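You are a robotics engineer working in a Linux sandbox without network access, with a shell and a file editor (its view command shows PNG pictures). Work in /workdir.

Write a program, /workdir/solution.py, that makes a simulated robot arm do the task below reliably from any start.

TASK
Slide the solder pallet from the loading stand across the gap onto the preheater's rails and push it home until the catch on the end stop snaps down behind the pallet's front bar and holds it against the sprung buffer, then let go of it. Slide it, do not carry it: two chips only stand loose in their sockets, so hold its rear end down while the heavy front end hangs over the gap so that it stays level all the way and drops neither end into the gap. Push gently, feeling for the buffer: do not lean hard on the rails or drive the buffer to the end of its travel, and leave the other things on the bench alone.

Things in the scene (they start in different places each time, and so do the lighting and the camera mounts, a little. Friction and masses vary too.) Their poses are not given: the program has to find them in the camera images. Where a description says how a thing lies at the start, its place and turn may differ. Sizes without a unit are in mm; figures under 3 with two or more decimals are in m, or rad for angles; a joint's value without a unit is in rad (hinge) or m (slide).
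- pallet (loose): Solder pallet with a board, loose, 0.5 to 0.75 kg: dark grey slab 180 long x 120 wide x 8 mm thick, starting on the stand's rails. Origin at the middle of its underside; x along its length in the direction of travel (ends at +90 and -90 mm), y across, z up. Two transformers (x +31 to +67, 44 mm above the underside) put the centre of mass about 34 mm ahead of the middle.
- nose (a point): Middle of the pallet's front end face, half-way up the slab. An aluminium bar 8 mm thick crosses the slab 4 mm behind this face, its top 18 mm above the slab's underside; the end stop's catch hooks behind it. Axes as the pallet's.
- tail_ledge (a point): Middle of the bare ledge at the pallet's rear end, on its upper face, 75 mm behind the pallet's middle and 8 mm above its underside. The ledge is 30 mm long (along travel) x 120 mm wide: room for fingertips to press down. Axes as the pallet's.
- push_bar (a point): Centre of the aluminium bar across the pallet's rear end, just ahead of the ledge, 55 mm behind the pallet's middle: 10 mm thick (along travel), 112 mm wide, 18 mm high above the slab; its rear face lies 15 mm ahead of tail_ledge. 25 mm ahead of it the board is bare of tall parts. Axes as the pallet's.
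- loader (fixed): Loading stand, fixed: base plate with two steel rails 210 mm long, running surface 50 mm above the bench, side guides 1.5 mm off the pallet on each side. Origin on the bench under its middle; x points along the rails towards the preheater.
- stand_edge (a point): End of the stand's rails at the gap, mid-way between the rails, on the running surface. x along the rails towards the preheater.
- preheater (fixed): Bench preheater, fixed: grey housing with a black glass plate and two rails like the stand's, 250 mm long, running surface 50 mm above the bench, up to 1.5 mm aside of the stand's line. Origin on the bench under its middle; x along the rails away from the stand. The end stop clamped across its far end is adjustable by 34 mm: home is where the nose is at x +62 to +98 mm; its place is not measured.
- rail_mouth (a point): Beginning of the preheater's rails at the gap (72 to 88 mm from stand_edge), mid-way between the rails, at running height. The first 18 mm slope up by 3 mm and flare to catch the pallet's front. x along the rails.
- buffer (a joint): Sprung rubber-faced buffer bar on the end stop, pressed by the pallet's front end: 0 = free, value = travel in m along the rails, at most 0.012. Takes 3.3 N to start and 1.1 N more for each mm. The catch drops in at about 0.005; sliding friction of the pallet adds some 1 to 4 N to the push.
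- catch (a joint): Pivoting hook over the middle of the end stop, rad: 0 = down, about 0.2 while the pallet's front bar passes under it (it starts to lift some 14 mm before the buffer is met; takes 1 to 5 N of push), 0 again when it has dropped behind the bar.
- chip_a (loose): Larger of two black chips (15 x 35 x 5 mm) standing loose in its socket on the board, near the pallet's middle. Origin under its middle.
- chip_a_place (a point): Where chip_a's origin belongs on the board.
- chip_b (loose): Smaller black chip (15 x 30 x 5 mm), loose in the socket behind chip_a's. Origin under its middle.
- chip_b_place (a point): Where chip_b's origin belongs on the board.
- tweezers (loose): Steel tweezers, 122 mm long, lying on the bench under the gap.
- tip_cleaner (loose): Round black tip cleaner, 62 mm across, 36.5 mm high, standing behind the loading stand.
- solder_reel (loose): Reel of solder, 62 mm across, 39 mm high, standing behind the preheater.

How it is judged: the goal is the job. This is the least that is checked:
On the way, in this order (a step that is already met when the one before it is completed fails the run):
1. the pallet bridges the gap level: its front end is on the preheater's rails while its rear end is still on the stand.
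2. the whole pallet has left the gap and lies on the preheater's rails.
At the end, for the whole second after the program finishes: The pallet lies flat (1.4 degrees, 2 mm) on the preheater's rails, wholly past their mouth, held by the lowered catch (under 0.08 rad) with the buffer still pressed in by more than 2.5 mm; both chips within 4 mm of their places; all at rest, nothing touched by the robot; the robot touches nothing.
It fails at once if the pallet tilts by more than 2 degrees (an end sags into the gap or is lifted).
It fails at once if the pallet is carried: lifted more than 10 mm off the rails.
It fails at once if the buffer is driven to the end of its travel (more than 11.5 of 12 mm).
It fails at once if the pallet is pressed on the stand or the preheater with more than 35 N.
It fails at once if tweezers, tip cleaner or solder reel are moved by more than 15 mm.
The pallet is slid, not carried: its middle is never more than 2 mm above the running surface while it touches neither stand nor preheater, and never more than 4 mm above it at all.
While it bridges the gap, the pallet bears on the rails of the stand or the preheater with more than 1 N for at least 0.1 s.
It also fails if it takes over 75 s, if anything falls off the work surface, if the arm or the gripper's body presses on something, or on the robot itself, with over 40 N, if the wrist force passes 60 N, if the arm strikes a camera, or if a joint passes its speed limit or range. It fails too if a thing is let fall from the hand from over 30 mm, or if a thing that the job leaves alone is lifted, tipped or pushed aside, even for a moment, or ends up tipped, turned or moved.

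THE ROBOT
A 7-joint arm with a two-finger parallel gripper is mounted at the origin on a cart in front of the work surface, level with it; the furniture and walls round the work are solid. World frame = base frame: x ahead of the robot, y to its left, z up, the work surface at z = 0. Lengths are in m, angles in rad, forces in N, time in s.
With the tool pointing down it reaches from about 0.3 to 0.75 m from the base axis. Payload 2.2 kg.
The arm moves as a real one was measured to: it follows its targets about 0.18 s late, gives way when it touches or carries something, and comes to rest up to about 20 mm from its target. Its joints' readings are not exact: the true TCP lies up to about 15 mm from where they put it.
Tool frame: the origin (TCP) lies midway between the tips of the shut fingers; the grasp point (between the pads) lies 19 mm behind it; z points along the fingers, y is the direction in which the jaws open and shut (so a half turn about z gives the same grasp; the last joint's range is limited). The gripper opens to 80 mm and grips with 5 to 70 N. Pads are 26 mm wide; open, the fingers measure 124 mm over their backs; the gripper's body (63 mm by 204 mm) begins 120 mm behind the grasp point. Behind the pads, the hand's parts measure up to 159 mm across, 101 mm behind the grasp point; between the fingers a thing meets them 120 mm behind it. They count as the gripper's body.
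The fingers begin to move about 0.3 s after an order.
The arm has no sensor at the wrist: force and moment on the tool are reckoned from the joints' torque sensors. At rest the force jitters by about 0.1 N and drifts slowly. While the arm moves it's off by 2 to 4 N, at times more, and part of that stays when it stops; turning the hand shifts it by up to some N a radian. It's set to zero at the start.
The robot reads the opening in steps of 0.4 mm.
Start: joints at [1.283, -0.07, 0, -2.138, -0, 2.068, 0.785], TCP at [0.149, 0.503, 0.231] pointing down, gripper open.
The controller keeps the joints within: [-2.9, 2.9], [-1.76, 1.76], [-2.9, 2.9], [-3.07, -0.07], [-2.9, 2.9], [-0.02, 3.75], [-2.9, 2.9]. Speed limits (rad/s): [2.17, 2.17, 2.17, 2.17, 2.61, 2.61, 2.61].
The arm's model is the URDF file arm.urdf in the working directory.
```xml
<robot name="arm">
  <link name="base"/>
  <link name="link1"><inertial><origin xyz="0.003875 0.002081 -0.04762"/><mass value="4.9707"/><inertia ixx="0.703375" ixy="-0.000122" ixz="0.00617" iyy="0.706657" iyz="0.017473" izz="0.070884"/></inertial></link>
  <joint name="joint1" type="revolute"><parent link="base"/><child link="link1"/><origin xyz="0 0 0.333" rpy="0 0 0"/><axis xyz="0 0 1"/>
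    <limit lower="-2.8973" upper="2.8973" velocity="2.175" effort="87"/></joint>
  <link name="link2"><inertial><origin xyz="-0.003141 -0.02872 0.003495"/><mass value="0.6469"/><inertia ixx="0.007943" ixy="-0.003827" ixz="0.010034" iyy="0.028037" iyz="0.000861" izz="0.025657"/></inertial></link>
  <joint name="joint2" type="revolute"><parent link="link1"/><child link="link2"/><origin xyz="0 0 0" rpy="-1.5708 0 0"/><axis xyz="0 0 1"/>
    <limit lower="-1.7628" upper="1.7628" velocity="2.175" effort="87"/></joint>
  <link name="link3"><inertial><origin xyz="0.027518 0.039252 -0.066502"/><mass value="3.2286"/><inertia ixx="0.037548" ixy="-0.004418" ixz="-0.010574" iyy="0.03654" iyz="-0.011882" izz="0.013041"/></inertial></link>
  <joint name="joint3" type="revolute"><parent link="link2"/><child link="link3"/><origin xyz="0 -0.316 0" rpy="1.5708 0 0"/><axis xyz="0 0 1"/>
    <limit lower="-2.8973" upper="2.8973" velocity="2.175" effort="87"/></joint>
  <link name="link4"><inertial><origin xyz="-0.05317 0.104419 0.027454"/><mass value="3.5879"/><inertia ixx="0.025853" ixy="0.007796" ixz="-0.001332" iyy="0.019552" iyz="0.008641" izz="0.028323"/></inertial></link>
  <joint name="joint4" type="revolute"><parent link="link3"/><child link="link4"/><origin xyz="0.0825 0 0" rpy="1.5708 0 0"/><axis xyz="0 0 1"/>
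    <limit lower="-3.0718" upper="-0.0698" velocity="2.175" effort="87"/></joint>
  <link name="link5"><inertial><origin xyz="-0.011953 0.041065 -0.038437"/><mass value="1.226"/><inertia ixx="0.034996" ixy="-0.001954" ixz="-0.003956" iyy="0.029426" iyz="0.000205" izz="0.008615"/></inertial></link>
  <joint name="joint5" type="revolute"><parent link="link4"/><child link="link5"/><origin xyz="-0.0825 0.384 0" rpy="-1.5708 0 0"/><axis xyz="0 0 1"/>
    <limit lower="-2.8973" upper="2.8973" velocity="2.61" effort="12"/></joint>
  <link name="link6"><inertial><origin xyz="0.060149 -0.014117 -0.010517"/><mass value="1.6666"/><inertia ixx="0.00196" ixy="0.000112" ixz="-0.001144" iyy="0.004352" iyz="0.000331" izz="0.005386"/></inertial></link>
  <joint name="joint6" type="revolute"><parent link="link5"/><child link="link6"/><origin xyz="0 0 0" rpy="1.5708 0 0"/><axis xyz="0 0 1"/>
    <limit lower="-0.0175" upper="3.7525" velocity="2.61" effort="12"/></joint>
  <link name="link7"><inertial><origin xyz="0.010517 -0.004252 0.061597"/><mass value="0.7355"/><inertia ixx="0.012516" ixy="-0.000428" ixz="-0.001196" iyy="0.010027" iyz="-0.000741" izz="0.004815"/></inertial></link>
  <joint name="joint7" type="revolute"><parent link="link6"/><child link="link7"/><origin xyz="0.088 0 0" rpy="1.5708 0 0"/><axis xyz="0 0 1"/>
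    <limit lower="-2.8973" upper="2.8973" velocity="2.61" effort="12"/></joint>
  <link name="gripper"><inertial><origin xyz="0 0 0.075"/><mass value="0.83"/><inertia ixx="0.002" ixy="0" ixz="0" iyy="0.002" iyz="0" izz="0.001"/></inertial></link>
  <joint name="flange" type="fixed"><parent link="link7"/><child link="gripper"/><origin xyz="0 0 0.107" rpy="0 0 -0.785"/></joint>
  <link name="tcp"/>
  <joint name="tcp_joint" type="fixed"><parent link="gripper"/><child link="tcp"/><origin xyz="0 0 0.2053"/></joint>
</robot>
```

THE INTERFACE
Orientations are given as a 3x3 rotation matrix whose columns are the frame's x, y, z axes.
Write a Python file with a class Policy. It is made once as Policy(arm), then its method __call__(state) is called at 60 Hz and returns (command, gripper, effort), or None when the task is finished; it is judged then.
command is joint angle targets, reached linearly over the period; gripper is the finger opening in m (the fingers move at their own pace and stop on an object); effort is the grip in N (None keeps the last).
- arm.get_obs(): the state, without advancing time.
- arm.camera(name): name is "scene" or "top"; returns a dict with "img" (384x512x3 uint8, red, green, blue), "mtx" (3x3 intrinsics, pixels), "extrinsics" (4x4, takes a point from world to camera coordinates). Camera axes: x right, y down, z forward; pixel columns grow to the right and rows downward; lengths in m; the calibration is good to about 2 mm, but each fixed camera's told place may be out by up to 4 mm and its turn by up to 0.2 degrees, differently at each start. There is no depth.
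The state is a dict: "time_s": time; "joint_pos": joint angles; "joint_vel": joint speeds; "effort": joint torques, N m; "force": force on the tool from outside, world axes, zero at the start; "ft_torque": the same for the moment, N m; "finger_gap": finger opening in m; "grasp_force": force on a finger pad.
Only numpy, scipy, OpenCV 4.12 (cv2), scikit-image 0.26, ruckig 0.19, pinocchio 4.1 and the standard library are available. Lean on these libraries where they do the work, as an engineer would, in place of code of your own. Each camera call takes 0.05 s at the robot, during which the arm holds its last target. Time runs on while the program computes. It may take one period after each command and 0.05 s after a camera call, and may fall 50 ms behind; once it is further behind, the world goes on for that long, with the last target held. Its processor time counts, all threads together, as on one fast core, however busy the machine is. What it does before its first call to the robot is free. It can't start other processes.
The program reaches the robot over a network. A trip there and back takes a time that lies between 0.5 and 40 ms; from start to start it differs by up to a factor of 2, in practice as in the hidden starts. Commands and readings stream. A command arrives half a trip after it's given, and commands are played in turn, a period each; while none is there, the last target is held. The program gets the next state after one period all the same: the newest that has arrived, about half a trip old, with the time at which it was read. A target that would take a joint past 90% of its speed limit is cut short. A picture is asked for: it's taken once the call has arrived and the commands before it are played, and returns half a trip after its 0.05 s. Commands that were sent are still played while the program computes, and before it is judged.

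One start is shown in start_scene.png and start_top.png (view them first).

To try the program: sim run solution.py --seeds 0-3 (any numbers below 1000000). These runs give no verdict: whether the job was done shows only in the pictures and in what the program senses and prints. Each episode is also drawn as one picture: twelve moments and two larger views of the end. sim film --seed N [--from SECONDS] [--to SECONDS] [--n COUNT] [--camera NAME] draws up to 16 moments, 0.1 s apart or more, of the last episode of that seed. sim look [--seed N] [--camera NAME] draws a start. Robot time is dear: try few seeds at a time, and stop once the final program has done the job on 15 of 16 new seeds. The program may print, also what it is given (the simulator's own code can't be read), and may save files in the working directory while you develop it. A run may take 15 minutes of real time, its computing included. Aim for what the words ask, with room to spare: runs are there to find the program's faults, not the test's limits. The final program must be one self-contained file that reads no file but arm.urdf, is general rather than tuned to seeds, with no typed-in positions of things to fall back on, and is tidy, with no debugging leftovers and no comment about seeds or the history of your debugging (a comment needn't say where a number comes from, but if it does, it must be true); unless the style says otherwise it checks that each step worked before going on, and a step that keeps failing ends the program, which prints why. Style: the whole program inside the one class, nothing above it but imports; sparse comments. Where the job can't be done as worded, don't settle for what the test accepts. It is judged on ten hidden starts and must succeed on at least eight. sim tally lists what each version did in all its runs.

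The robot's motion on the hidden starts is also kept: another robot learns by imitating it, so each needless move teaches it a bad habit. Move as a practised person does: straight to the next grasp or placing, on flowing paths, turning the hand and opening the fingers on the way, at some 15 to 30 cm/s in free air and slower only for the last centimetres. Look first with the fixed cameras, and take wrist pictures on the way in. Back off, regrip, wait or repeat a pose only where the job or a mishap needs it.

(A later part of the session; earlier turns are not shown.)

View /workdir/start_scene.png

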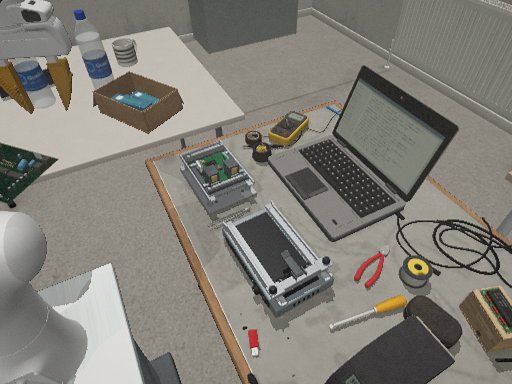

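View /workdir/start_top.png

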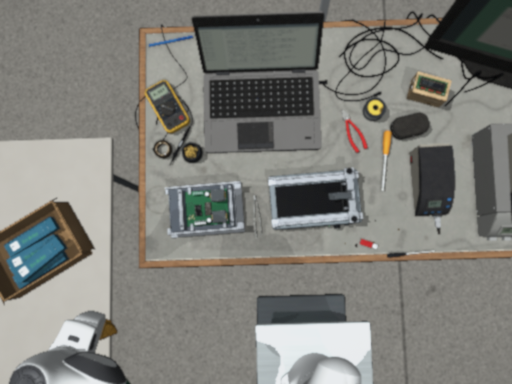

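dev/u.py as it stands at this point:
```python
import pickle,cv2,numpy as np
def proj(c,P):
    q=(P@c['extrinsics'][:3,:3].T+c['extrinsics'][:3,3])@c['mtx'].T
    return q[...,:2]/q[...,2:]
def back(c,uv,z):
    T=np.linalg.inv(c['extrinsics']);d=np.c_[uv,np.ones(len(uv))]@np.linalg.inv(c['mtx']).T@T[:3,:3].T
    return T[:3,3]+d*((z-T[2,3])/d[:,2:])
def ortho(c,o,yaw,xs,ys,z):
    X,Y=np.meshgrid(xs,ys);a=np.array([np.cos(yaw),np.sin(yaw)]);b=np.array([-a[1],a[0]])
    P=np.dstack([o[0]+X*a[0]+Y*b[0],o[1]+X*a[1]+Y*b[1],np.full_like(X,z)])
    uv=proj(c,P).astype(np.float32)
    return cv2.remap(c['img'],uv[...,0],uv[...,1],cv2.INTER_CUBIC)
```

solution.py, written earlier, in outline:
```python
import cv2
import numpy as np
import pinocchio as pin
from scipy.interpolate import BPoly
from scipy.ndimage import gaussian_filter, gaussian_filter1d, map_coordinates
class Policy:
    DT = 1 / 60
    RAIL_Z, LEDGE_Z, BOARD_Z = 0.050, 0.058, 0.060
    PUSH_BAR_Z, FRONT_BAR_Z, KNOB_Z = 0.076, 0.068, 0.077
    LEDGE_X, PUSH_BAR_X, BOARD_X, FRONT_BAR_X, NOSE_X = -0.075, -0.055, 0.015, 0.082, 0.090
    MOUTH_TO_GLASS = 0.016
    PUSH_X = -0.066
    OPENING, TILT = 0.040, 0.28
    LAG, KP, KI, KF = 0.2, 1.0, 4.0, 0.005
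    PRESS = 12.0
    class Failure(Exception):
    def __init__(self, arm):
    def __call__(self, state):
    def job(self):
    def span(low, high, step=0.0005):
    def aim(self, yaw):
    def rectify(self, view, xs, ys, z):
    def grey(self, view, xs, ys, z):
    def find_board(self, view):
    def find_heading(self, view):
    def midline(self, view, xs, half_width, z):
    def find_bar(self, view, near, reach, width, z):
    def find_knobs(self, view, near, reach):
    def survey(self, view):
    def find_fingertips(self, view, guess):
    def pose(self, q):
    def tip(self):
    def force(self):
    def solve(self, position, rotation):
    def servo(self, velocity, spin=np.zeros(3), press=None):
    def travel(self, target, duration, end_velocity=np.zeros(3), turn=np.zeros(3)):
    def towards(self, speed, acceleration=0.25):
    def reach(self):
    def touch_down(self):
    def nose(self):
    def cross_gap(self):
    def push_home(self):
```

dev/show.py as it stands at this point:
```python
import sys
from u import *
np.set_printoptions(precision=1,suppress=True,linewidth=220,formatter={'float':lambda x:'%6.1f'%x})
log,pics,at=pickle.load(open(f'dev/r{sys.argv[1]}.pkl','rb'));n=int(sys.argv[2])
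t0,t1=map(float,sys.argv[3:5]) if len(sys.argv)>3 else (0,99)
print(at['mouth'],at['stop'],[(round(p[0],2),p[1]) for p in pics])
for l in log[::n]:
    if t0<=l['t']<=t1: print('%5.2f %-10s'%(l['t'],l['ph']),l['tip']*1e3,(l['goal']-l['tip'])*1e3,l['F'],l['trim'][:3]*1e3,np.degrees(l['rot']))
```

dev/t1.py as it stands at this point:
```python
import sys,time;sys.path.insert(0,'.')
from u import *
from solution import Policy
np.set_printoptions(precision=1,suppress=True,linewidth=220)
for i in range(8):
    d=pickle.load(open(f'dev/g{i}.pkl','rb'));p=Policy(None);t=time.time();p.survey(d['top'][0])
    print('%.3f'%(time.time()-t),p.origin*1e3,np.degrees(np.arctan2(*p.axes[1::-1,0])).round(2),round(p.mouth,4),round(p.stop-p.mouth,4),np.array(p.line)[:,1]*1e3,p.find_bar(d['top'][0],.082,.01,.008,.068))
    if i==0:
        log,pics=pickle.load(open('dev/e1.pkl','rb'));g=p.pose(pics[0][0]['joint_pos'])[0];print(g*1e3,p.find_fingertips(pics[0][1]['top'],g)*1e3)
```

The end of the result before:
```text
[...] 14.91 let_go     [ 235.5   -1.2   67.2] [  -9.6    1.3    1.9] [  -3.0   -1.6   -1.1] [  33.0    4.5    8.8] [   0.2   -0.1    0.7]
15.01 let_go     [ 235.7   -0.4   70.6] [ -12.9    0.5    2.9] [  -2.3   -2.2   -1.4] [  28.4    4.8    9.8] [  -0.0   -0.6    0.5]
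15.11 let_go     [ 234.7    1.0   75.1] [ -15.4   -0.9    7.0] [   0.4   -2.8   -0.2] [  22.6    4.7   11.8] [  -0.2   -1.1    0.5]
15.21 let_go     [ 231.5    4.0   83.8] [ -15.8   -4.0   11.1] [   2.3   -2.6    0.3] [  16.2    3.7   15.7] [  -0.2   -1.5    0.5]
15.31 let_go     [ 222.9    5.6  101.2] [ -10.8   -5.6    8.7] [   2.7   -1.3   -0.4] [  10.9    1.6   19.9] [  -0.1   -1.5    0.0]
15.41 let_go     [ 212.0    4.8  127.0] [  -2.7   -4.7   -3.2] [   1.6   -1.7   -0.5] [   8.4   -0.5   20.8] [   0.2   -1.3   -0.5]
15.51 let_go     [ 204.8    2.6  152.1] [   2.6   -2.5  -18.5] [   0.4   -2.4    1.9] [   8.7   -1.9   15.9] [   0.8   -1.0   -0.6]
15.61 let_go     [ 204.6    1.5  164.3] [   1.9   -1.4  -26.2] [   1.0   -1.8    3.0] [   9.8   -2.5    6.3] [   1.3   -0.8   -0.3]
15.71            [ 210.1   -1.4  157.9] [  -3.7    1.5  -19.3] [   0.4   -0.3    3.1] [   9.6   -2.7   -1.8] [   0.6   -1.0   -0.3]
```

```bash
cd /workdir; cat > dev/pv.py <<'E'
import sys;sys.path.insert(0,'.')
from u import *
from solution import Policy
log,pics,at=pickle.load(open(f'dev/r{sys.argv[1]}.pkl','rb'));p=Policy(None);p.__dict__.update(at)
rows={'scene':[],'top':[]}
for t,n,v,tip in pics:
    if n=='scene' or t>4 or t==0:
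        xs=p.span(p.stop-.11,p.stop+.025,.0003);ys=p.span(-.085,.085,.0003)
        im=np.uint8(p.rectify(v,xs,ys,.068))[...,::-1].copy()
        fb=p.find_bar(v,min(tip[0]+.148,p.stop-.05),.012,.008,.068)
        try:k=p.find_knobs(v,p.stop,.012)
        except Exception as e:k=np.zeros(2)
        print('%.2f'%t,n,'tip %.1f bar %.1f knob %.1f  bar-tip %.1f knob-bar %.1f'%(tip[0]*1e3,fb*1e3,k[0]*1e3,(fb-tip[0])*1e3,(k[0]-fb)*1e3))
        cv2.putText(im,'%.1f'%t,(5,20),0,.7,(0,255,255),2);rows[n].append(im)
for n in rows:
    r=rows[n]
    if not r: continue
    while len(r)%3:r.append(0*r[0])
    cv2.imwrite(f'dev/{n}.png',np.vstack([np.hstack(r[i:i+3]) for i in range(0,len(r),3)]))
E
python dev/pv.py 0
```

View /workdir/dev/scene.png

View /workdir/dev/top.png

View /workdir/pics/film_10_0.png

```text
0.00 top tip 148.9 bar 311.9 knob 408.0  bar-tip 163.0 knob-bar 96.1
9.12 scene tip 216.1 bar 359.0 knob 409.5  bar-tip 142.9 knob-bar 50.5
9.12 top tip 216.1 bar 358.5 knob 408.0  bar-tip 142.4 knob-bar 49.5
9.78 scene tip 216.7 bar 359.2 knob 409.5  bar-tip 142.5 knob-bar 50.3
9.78 top tip 216.7 bar 359.7 knob 408.0  bar-tip 143.0 knob-bar 48.3
10.44 scene tip 221.9 bar 364.5 knob 409.5  bar-tip 142.6 knob-bar 45.0
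10.44 top tip 221.9 bar 365.0 knob 408.0  bar-tip 143.1 knob-bar 43.0
11.10 scene tip 230.3 bar 373.2 knob 409.8  bar-tip 143.0 knob-bar 36.5
11.10 top tip 230.3 bar 373.2 knob 408.0  bar-tip 143.0 knob-bar 34.8
11.76 scene tip 233.6 bar 364.2 knob 410.0  bar-tip 130.6 knob-bar 45.8
11.76 top tip 233.6 bar 373.5 knob 408.2  bar-tip 139.9 knob-bar 34.8
12.42 scene tip 236.0 bar 366.2 knob 410.0  bar-tip 130.3 knob-bar 43.8
12.42 top tip 236.0 bar 374.2 knob 408.0  bar-tip 138.3 knob-bar 33.8
13.07 scene tip 240.6 bar 370.2 knob 410.0  bar-tip 129.7 knob-bar 39.8
13.07 top tip 240.6 bar 360.0 knob 408.2  bar-tip 119.4 knob-bar 48.3
13.73 scene tip 242.9 bar 373.5 knob 410.0  bar-tip 130.6 knob-bar 36.5
13.73 top tip 242.9 bar 361.7 knob 408.2  bar-tip 118.9 knob-bar 46.5
15.71 scene tip 210.1 bar 366.6 knob 410.0  bar-tip 156.5 knob-bar 43.4
15.71 top tip 210.1 bar 374.1 knob 408.0  bar-tip 164.0 knob-bar 33.9
```

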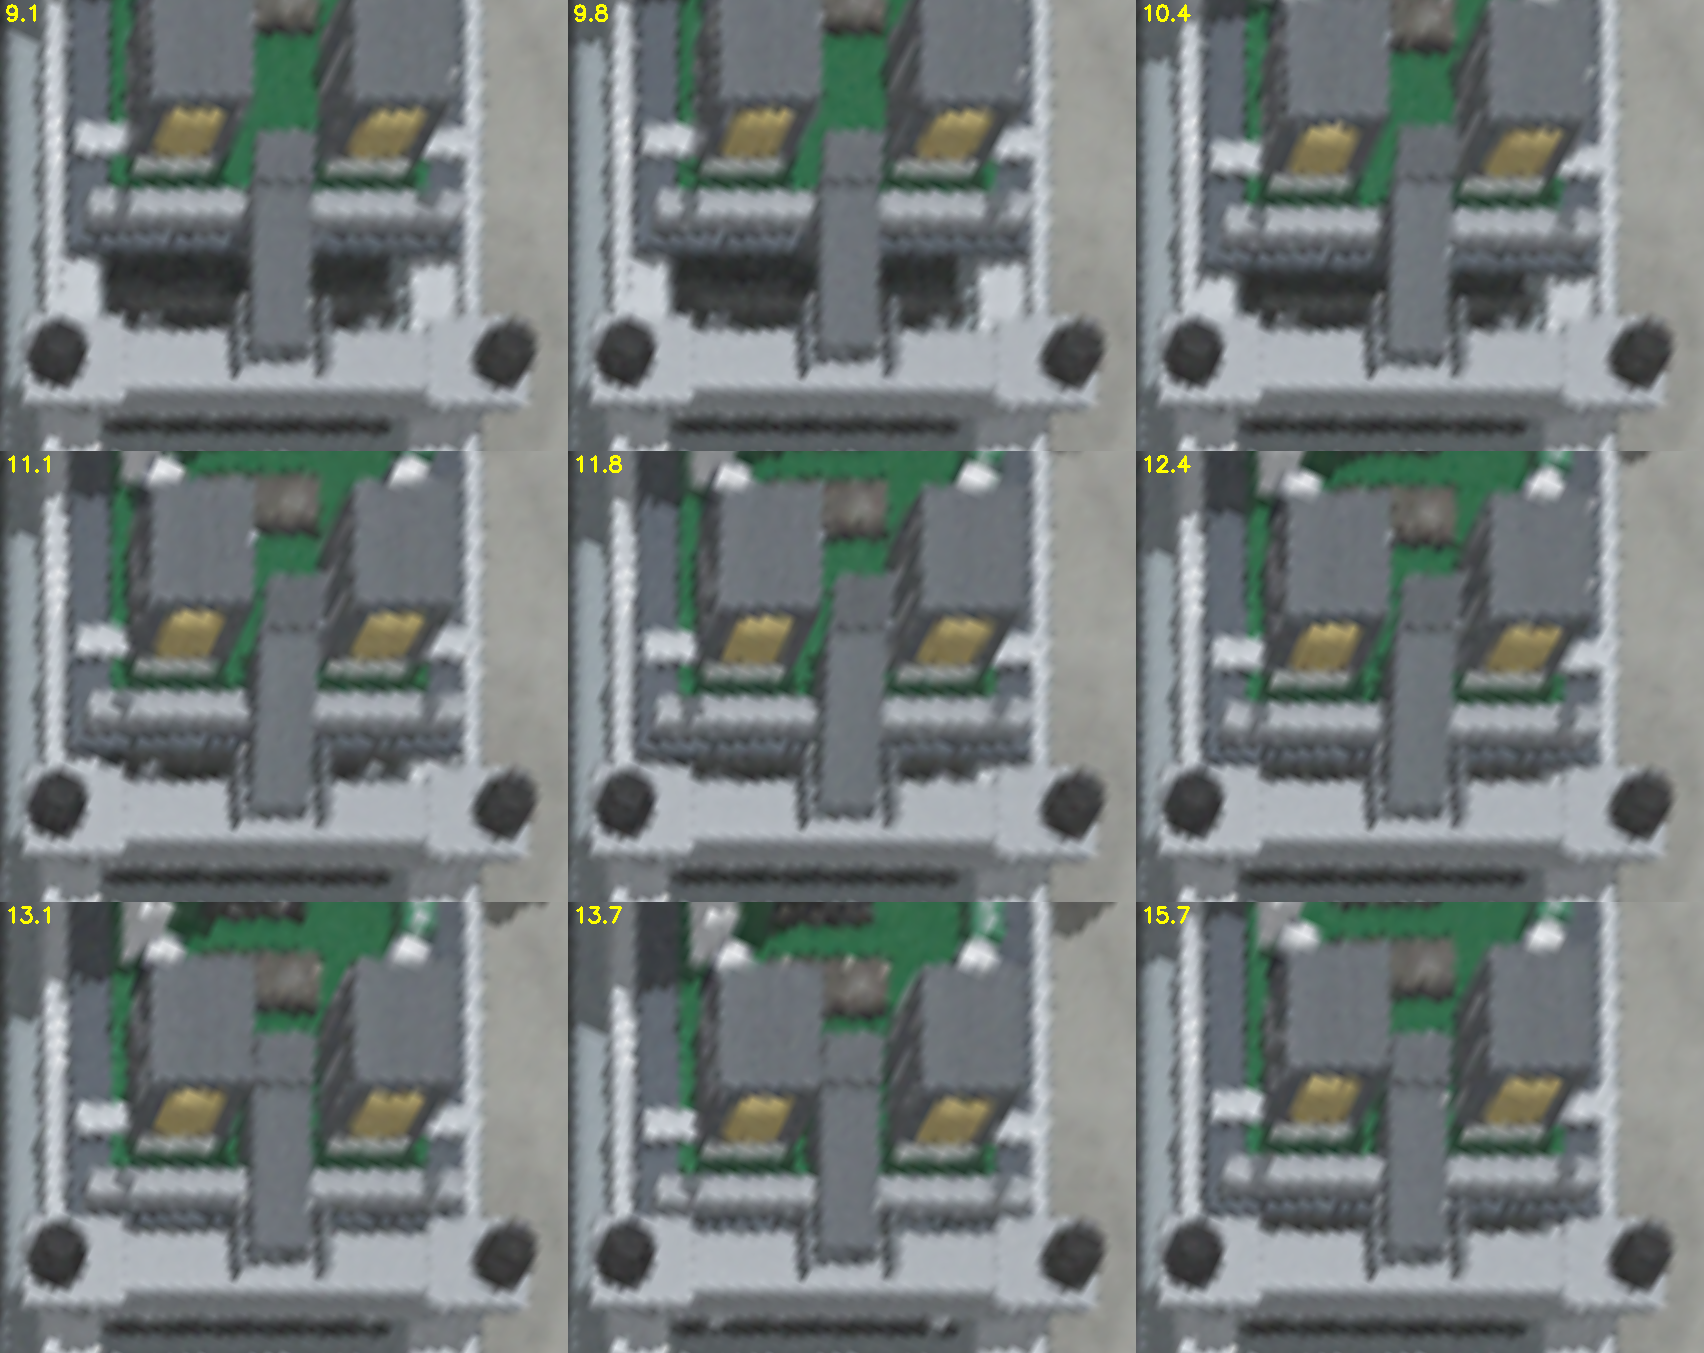

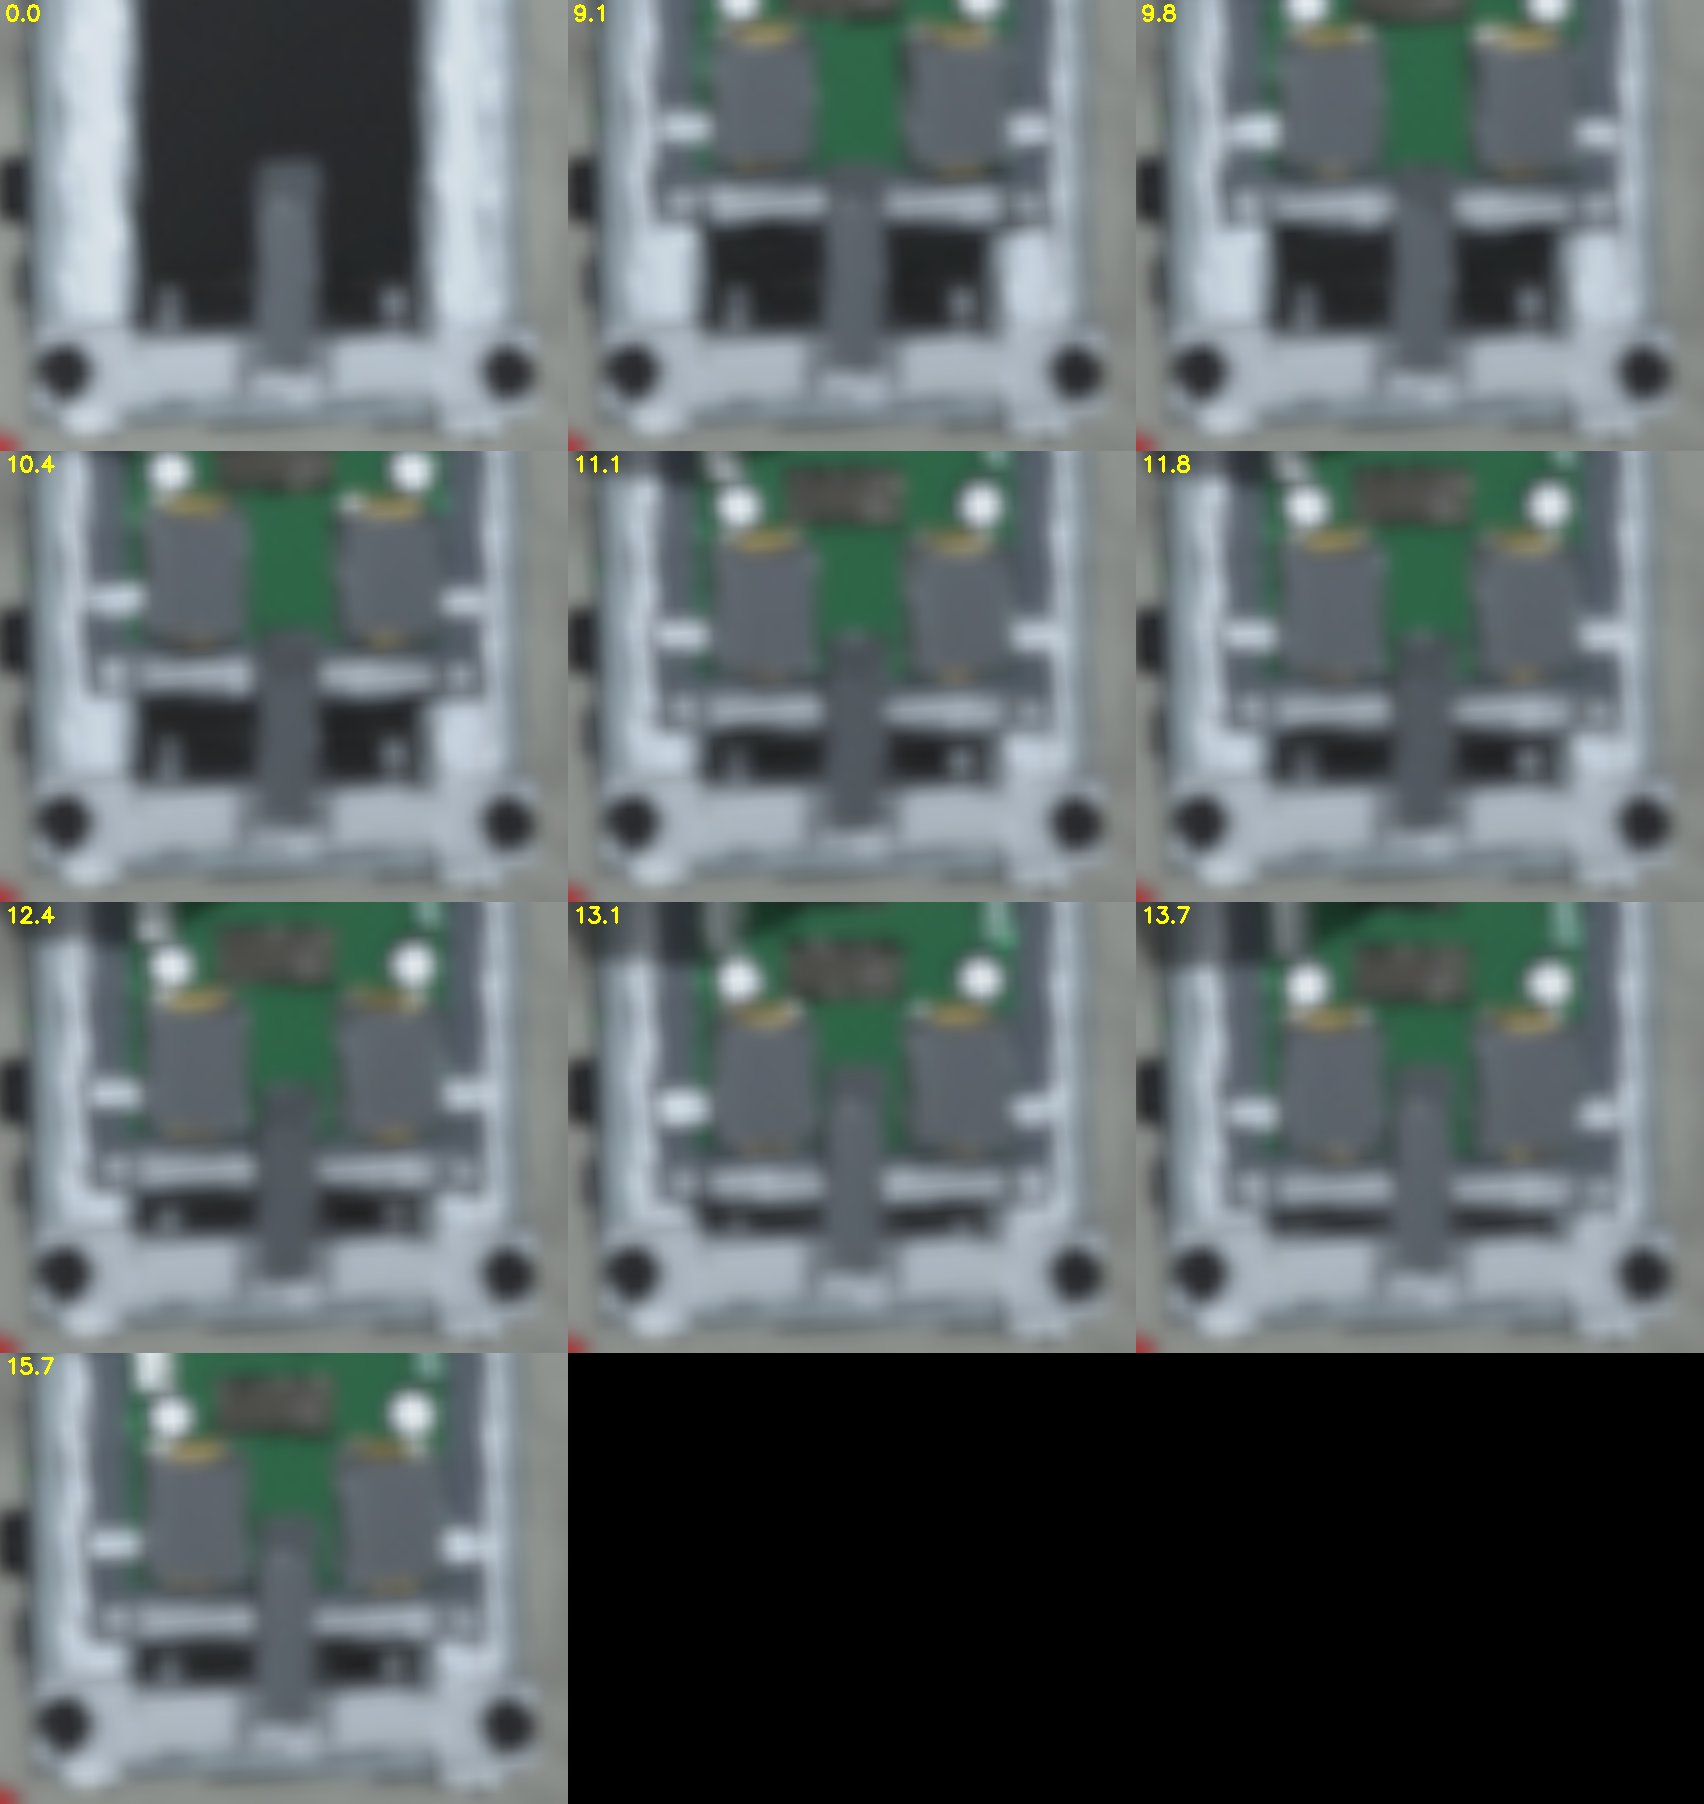

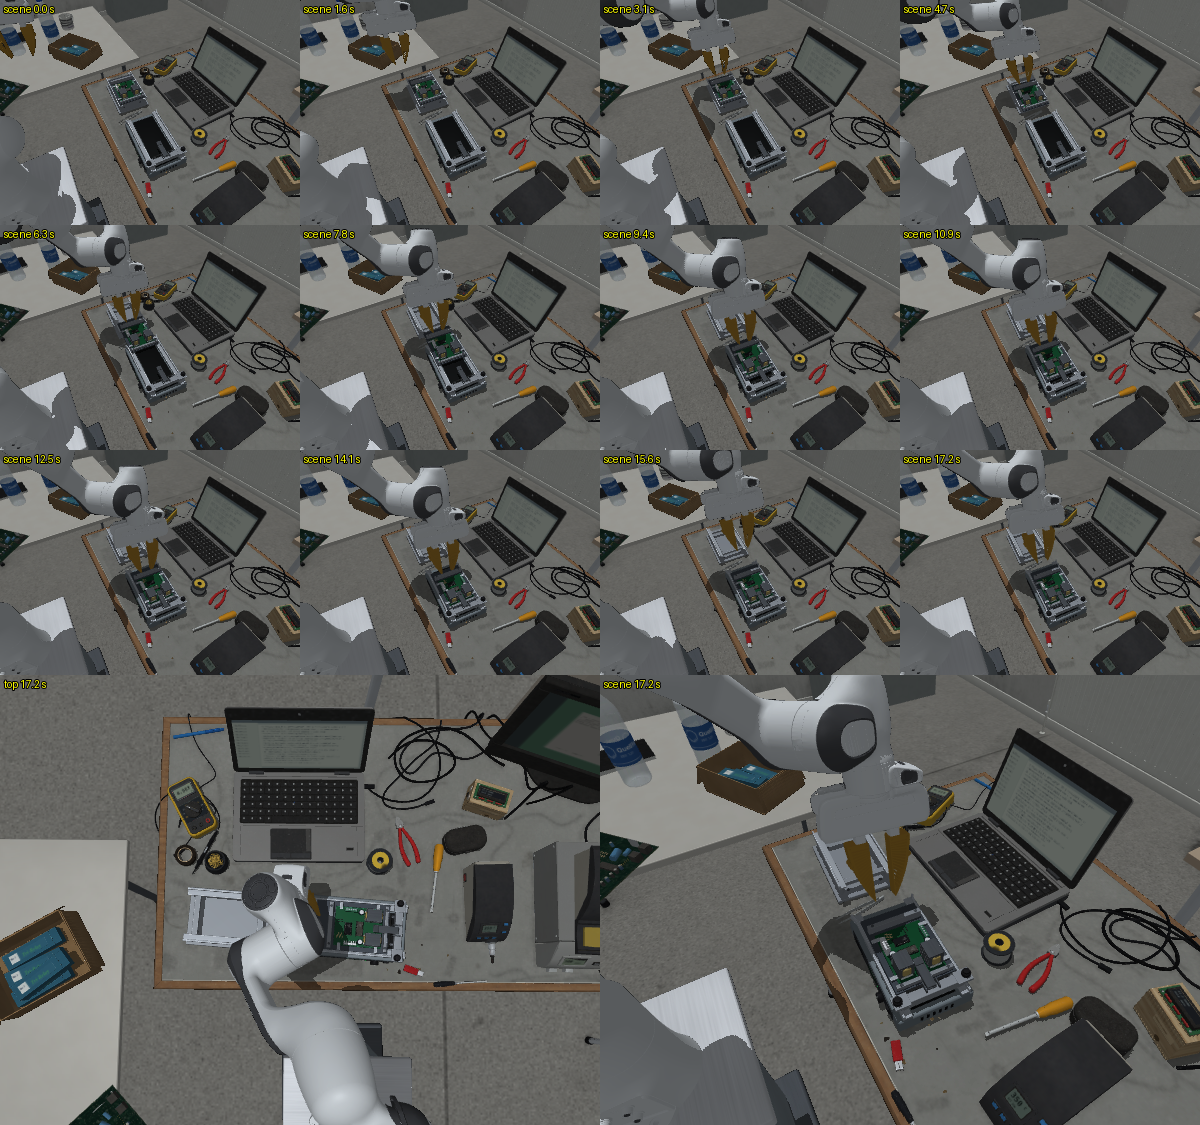

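```bash
cd /workdir; cat > dev/fit.py <<'E'
from u import *
import pinocchio as pin
from scipy.optimize import least_squares
from multiprocessing import Pool
np.set_printoptions(precision=3,suppress=True,linewidth=200)
m=pin.buildModelFromUrdf('arm.urdf');d=m.createData();fg=m.getFrameId('gripper');ft=m.getFrameId('tcp')
class Arm:
    def __init__(s,x,q):
        s.Kq=np.array([40,30,50,25,35,25,10.])*x[0];s.Dq=np.array([4,6,5,5,3,2,1.])*x[1]
        s.Kx=np.r_[[400*x[2]]*3,[15*x[3]]*3];s.Dx=np.r_[[37*x[4]]*3,[2*x[5]]*3]
        s.fc=np.abs(x[6:13]);s.b=x[13:20];s.fv=x[20];s.arm=abs(x[21]);s.q=q.copy();s.v=np.zeros(7);s.f=np.zeros(7)
    def step(s,c,h,ext=0):
        J=pin.computeFrameJacobian(m,d,s.q,fg,pin.LOCAL_WORLD_ALIGNED)
        K=np.diag(s.Kq)+J.T@(s.Kx[:,None]*J);D=np.diag(s.Dq+s.fv)+J.T@(s.Dx[:,None]*J)
        M=pin.crba(m,d,s.q);M=np.triu(M)+np.triu(M,1).T+s.arm*np.eye(7)
        A=M+h*D;r=M@s.v+h*(K@(c-s.q)+s.b+ext)
        v=s.v
        for _ in range(3): v=np.linalg.solve(A+np.diag(h*s.fc/np.sqrt(v*v+1e-6)),r)
        s.v=v;s.q=s.q+h*v
def tip(q): pin.framesForwardKinematics(m,d,q);return d.oMf[ft].translation.copy()
log,_=pickle.load(open('dev/e1.pkl','rb'))
D1=[np.array(z) for z in zip(*[(s['time_s'],s['joint_pos'],q) for s,q in log if s['time_s']<9])]
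log=pickle.load(open('dev/r0.pkl','rb'))[0]
D2=[np.array(z) for z in zip(*[(l['t'],l['q'],l['cmd']) for l in log if l['t']<3.6])]
def res(x):
    out=[]
    for t,Q,C in(D1,D2):
        ts=np.r_[t[1:]-1/60,t[-1]];tt=np.c_[ts,ts+1/60-1e-4].ravel();CC=np.stack([np.vstack([C[:1],C[:-1]]),C],1).reshape(-1,7)
        h=1/120;T=np.arange(0,t[-1],h);U=np.array([np.interp(T-x[22],tt,CC[:,j]) for j in range(7)]).T
        a=Arm(x,Q[0]);R=[]
        for c in U: a.step(c,h);R.append(a.q)
        R=np.array(R);E=np.array([np.interp(t,T+h,R[:,j]) for j in range(7)]).T-Q
        out.append((E*[.5,.5,.3,.4,.25,.3,.1]).ravel()*1e3)
    return np.concatenate(out)
if __name__=='__main__':
    x0=np.r_[1,1,1,1,1,1,1,1,1,1,.7,.7,.5,np.zeros(7),.5,.1,.03]
    with Pool(4) as P:
        def jac(x):
            st=np.full(23,.02);st[22]=.002;R=P.map(res,[x]+[x+st[i]*np.eye(23)[i] for i in range(23)]);return np.array([(r-R[0])/s for r,s in zip(R[1:],st)]).T
        r=least_squares(res,x0,jac,max_nfev=30,x_scale='jac')
    print(r.x,np.std(r.fun));np.save('dev/x.npy',r.x)
E
OMP_NUM_THREADS=1 python dev/fit.py; sim film --seed 0 --from 6 --to 8.2 --n 12
```

```text
[ 0.782  0.812  1.045  1.015  1.112  0.759  0.596  1.065 -0.484  0.889  0.78   0.488  0.444  0.428  1.686  0.051 -0.735  0.014  0.005  0.074  0.081  0.015  0.089] 0.34090747928120696
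picture: /workdir/pics/part_0_0.png
```

View /workdir/pics/part_0_0.png

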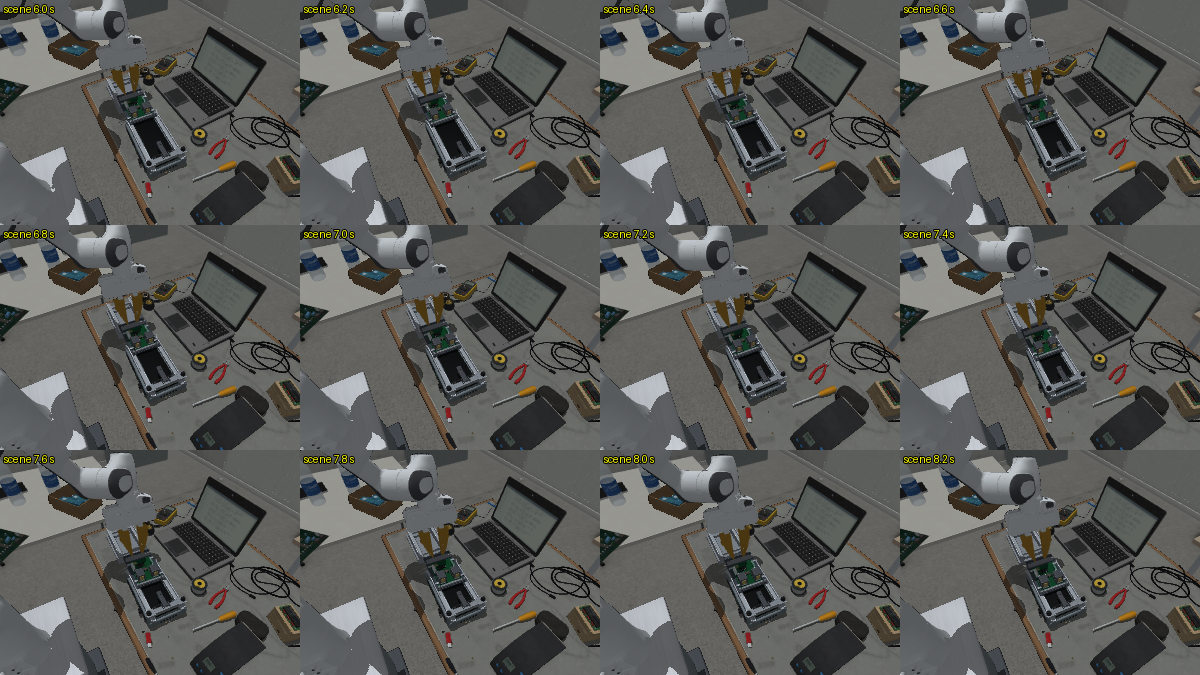

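```bash
cd /workdir; cat > dev/t2.py <<'E'
import sys,time;sys.path.insert(0,'.')
from u import *
from solution import Policy
from scipy.ndimage import gaussian_filter1d as gf
def bar(p,v,near,reach,width,lanes,z):
    xs=p.span(near-reach-width/2,near+reach+width/2,.00025);lanes=p.span(*lanes,.001)
    s=gf(p.grey(v,xs,np.r_[-lanes,lanes],z).mean(1),5,order=1);n=round(width/.00025);r,f=s[:-n],-s[n:]
    return xs[np.argmax(r+f-.0*abs(r-f))]+width/2
def feats(p,v,x): return np.array([bar(p,v,x+.082,.007,.008,(.016,.04),.068),bar(p,v,x+.060,.007,.008,(.046,.054),.064),bar(p,v,x+.019,.007,.011,(.033,.039),.076)])*1e3
np.set_printoptions(precision=1,suppress=True,linewidth=220)
def catch(p,v,green):
    xs=p.span(p.stop-.074,p.stop-.05,.00025);I=p.rectify(v,xs,p.span(-.005,.005,.001),.08).mean(1)
    return (p.stop-xs[gf(I[:,0]-I[:,1] if green else I.mean(1),5,order=1).argmax()])*1e3
for i in range(8):
    d=pickle.load(open(f'dev/g{i}.pkl','rb'));p=Policy(None);v=d['top'][0];p.survey(v);print(feats(p,v,0),catch(p,v,0))
log,pics,at=pickle.load(open(f'dev/r0.pkl','rb'));p=Policy(None);p.__dict__.update(at)
T=[l['t'] for l in log];X=[l['tip'][0] for l in log]
for t,n,v,tip in pics:
    if n=='top' and t>4:
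        x=np.interp(t+.11,T,X) if t<15 else .235
        print('%.2f %.1f'%(t,x*1e3),feats(p,v,x+.06),feats(p,v,x+.06)-x*1e3-60,catch(p,v,1))
E
python dev/t2.py
```

```text
[81.5 60.  19.3] 63.250000000001194
[81.5 60.5 19.3] 62.75000000000125
[83.  60.5 19.3] 63.00000000000122
[82.2 60.5 19.8] 62.25000000000131
[81.  59.8 19. ] 61.75000000000136
[81.  59.8 19. ] 62.25000000000131
[81.5 60.  19.3] 62.00000000000133
[81.5 60.  19. ] 62.25000000000131
9.12 216.2 [359.4 337.2 296.7] [83.2 61.  20.5] 62.75000000000125
9.78 217.9 [360.7 338.2 297.9] [82.7 60.2 20. ] 62.50000000000128
10.44 223.0 [366.  343.5 303. ] [83.  60.5 20. ] 59.00000000000166
11.10 232.3 [376.3 354.1 313.8] [84.  61.7 21.5] 57.500000000001826
11.76 233.7 [376.4 353.9 313.9] [82.7 60.2 20.2] 57.500000000001826
12.42 236.7 [379.  356.5 316.5] [82.2 59.7 19.7] 57.250000000001855
13.07 241.2 [383.2 360.9 320.2] [82.  59.7 19. ] 62.75000000000125
13.73 243.0 [384.7 362.2 322. ] [81.7 59.2 19. ] 63.00000000000122
15.71 235.0 [378.7 356.2 316.2] [83.7 61.2 21.2] 63.00000000000122
```

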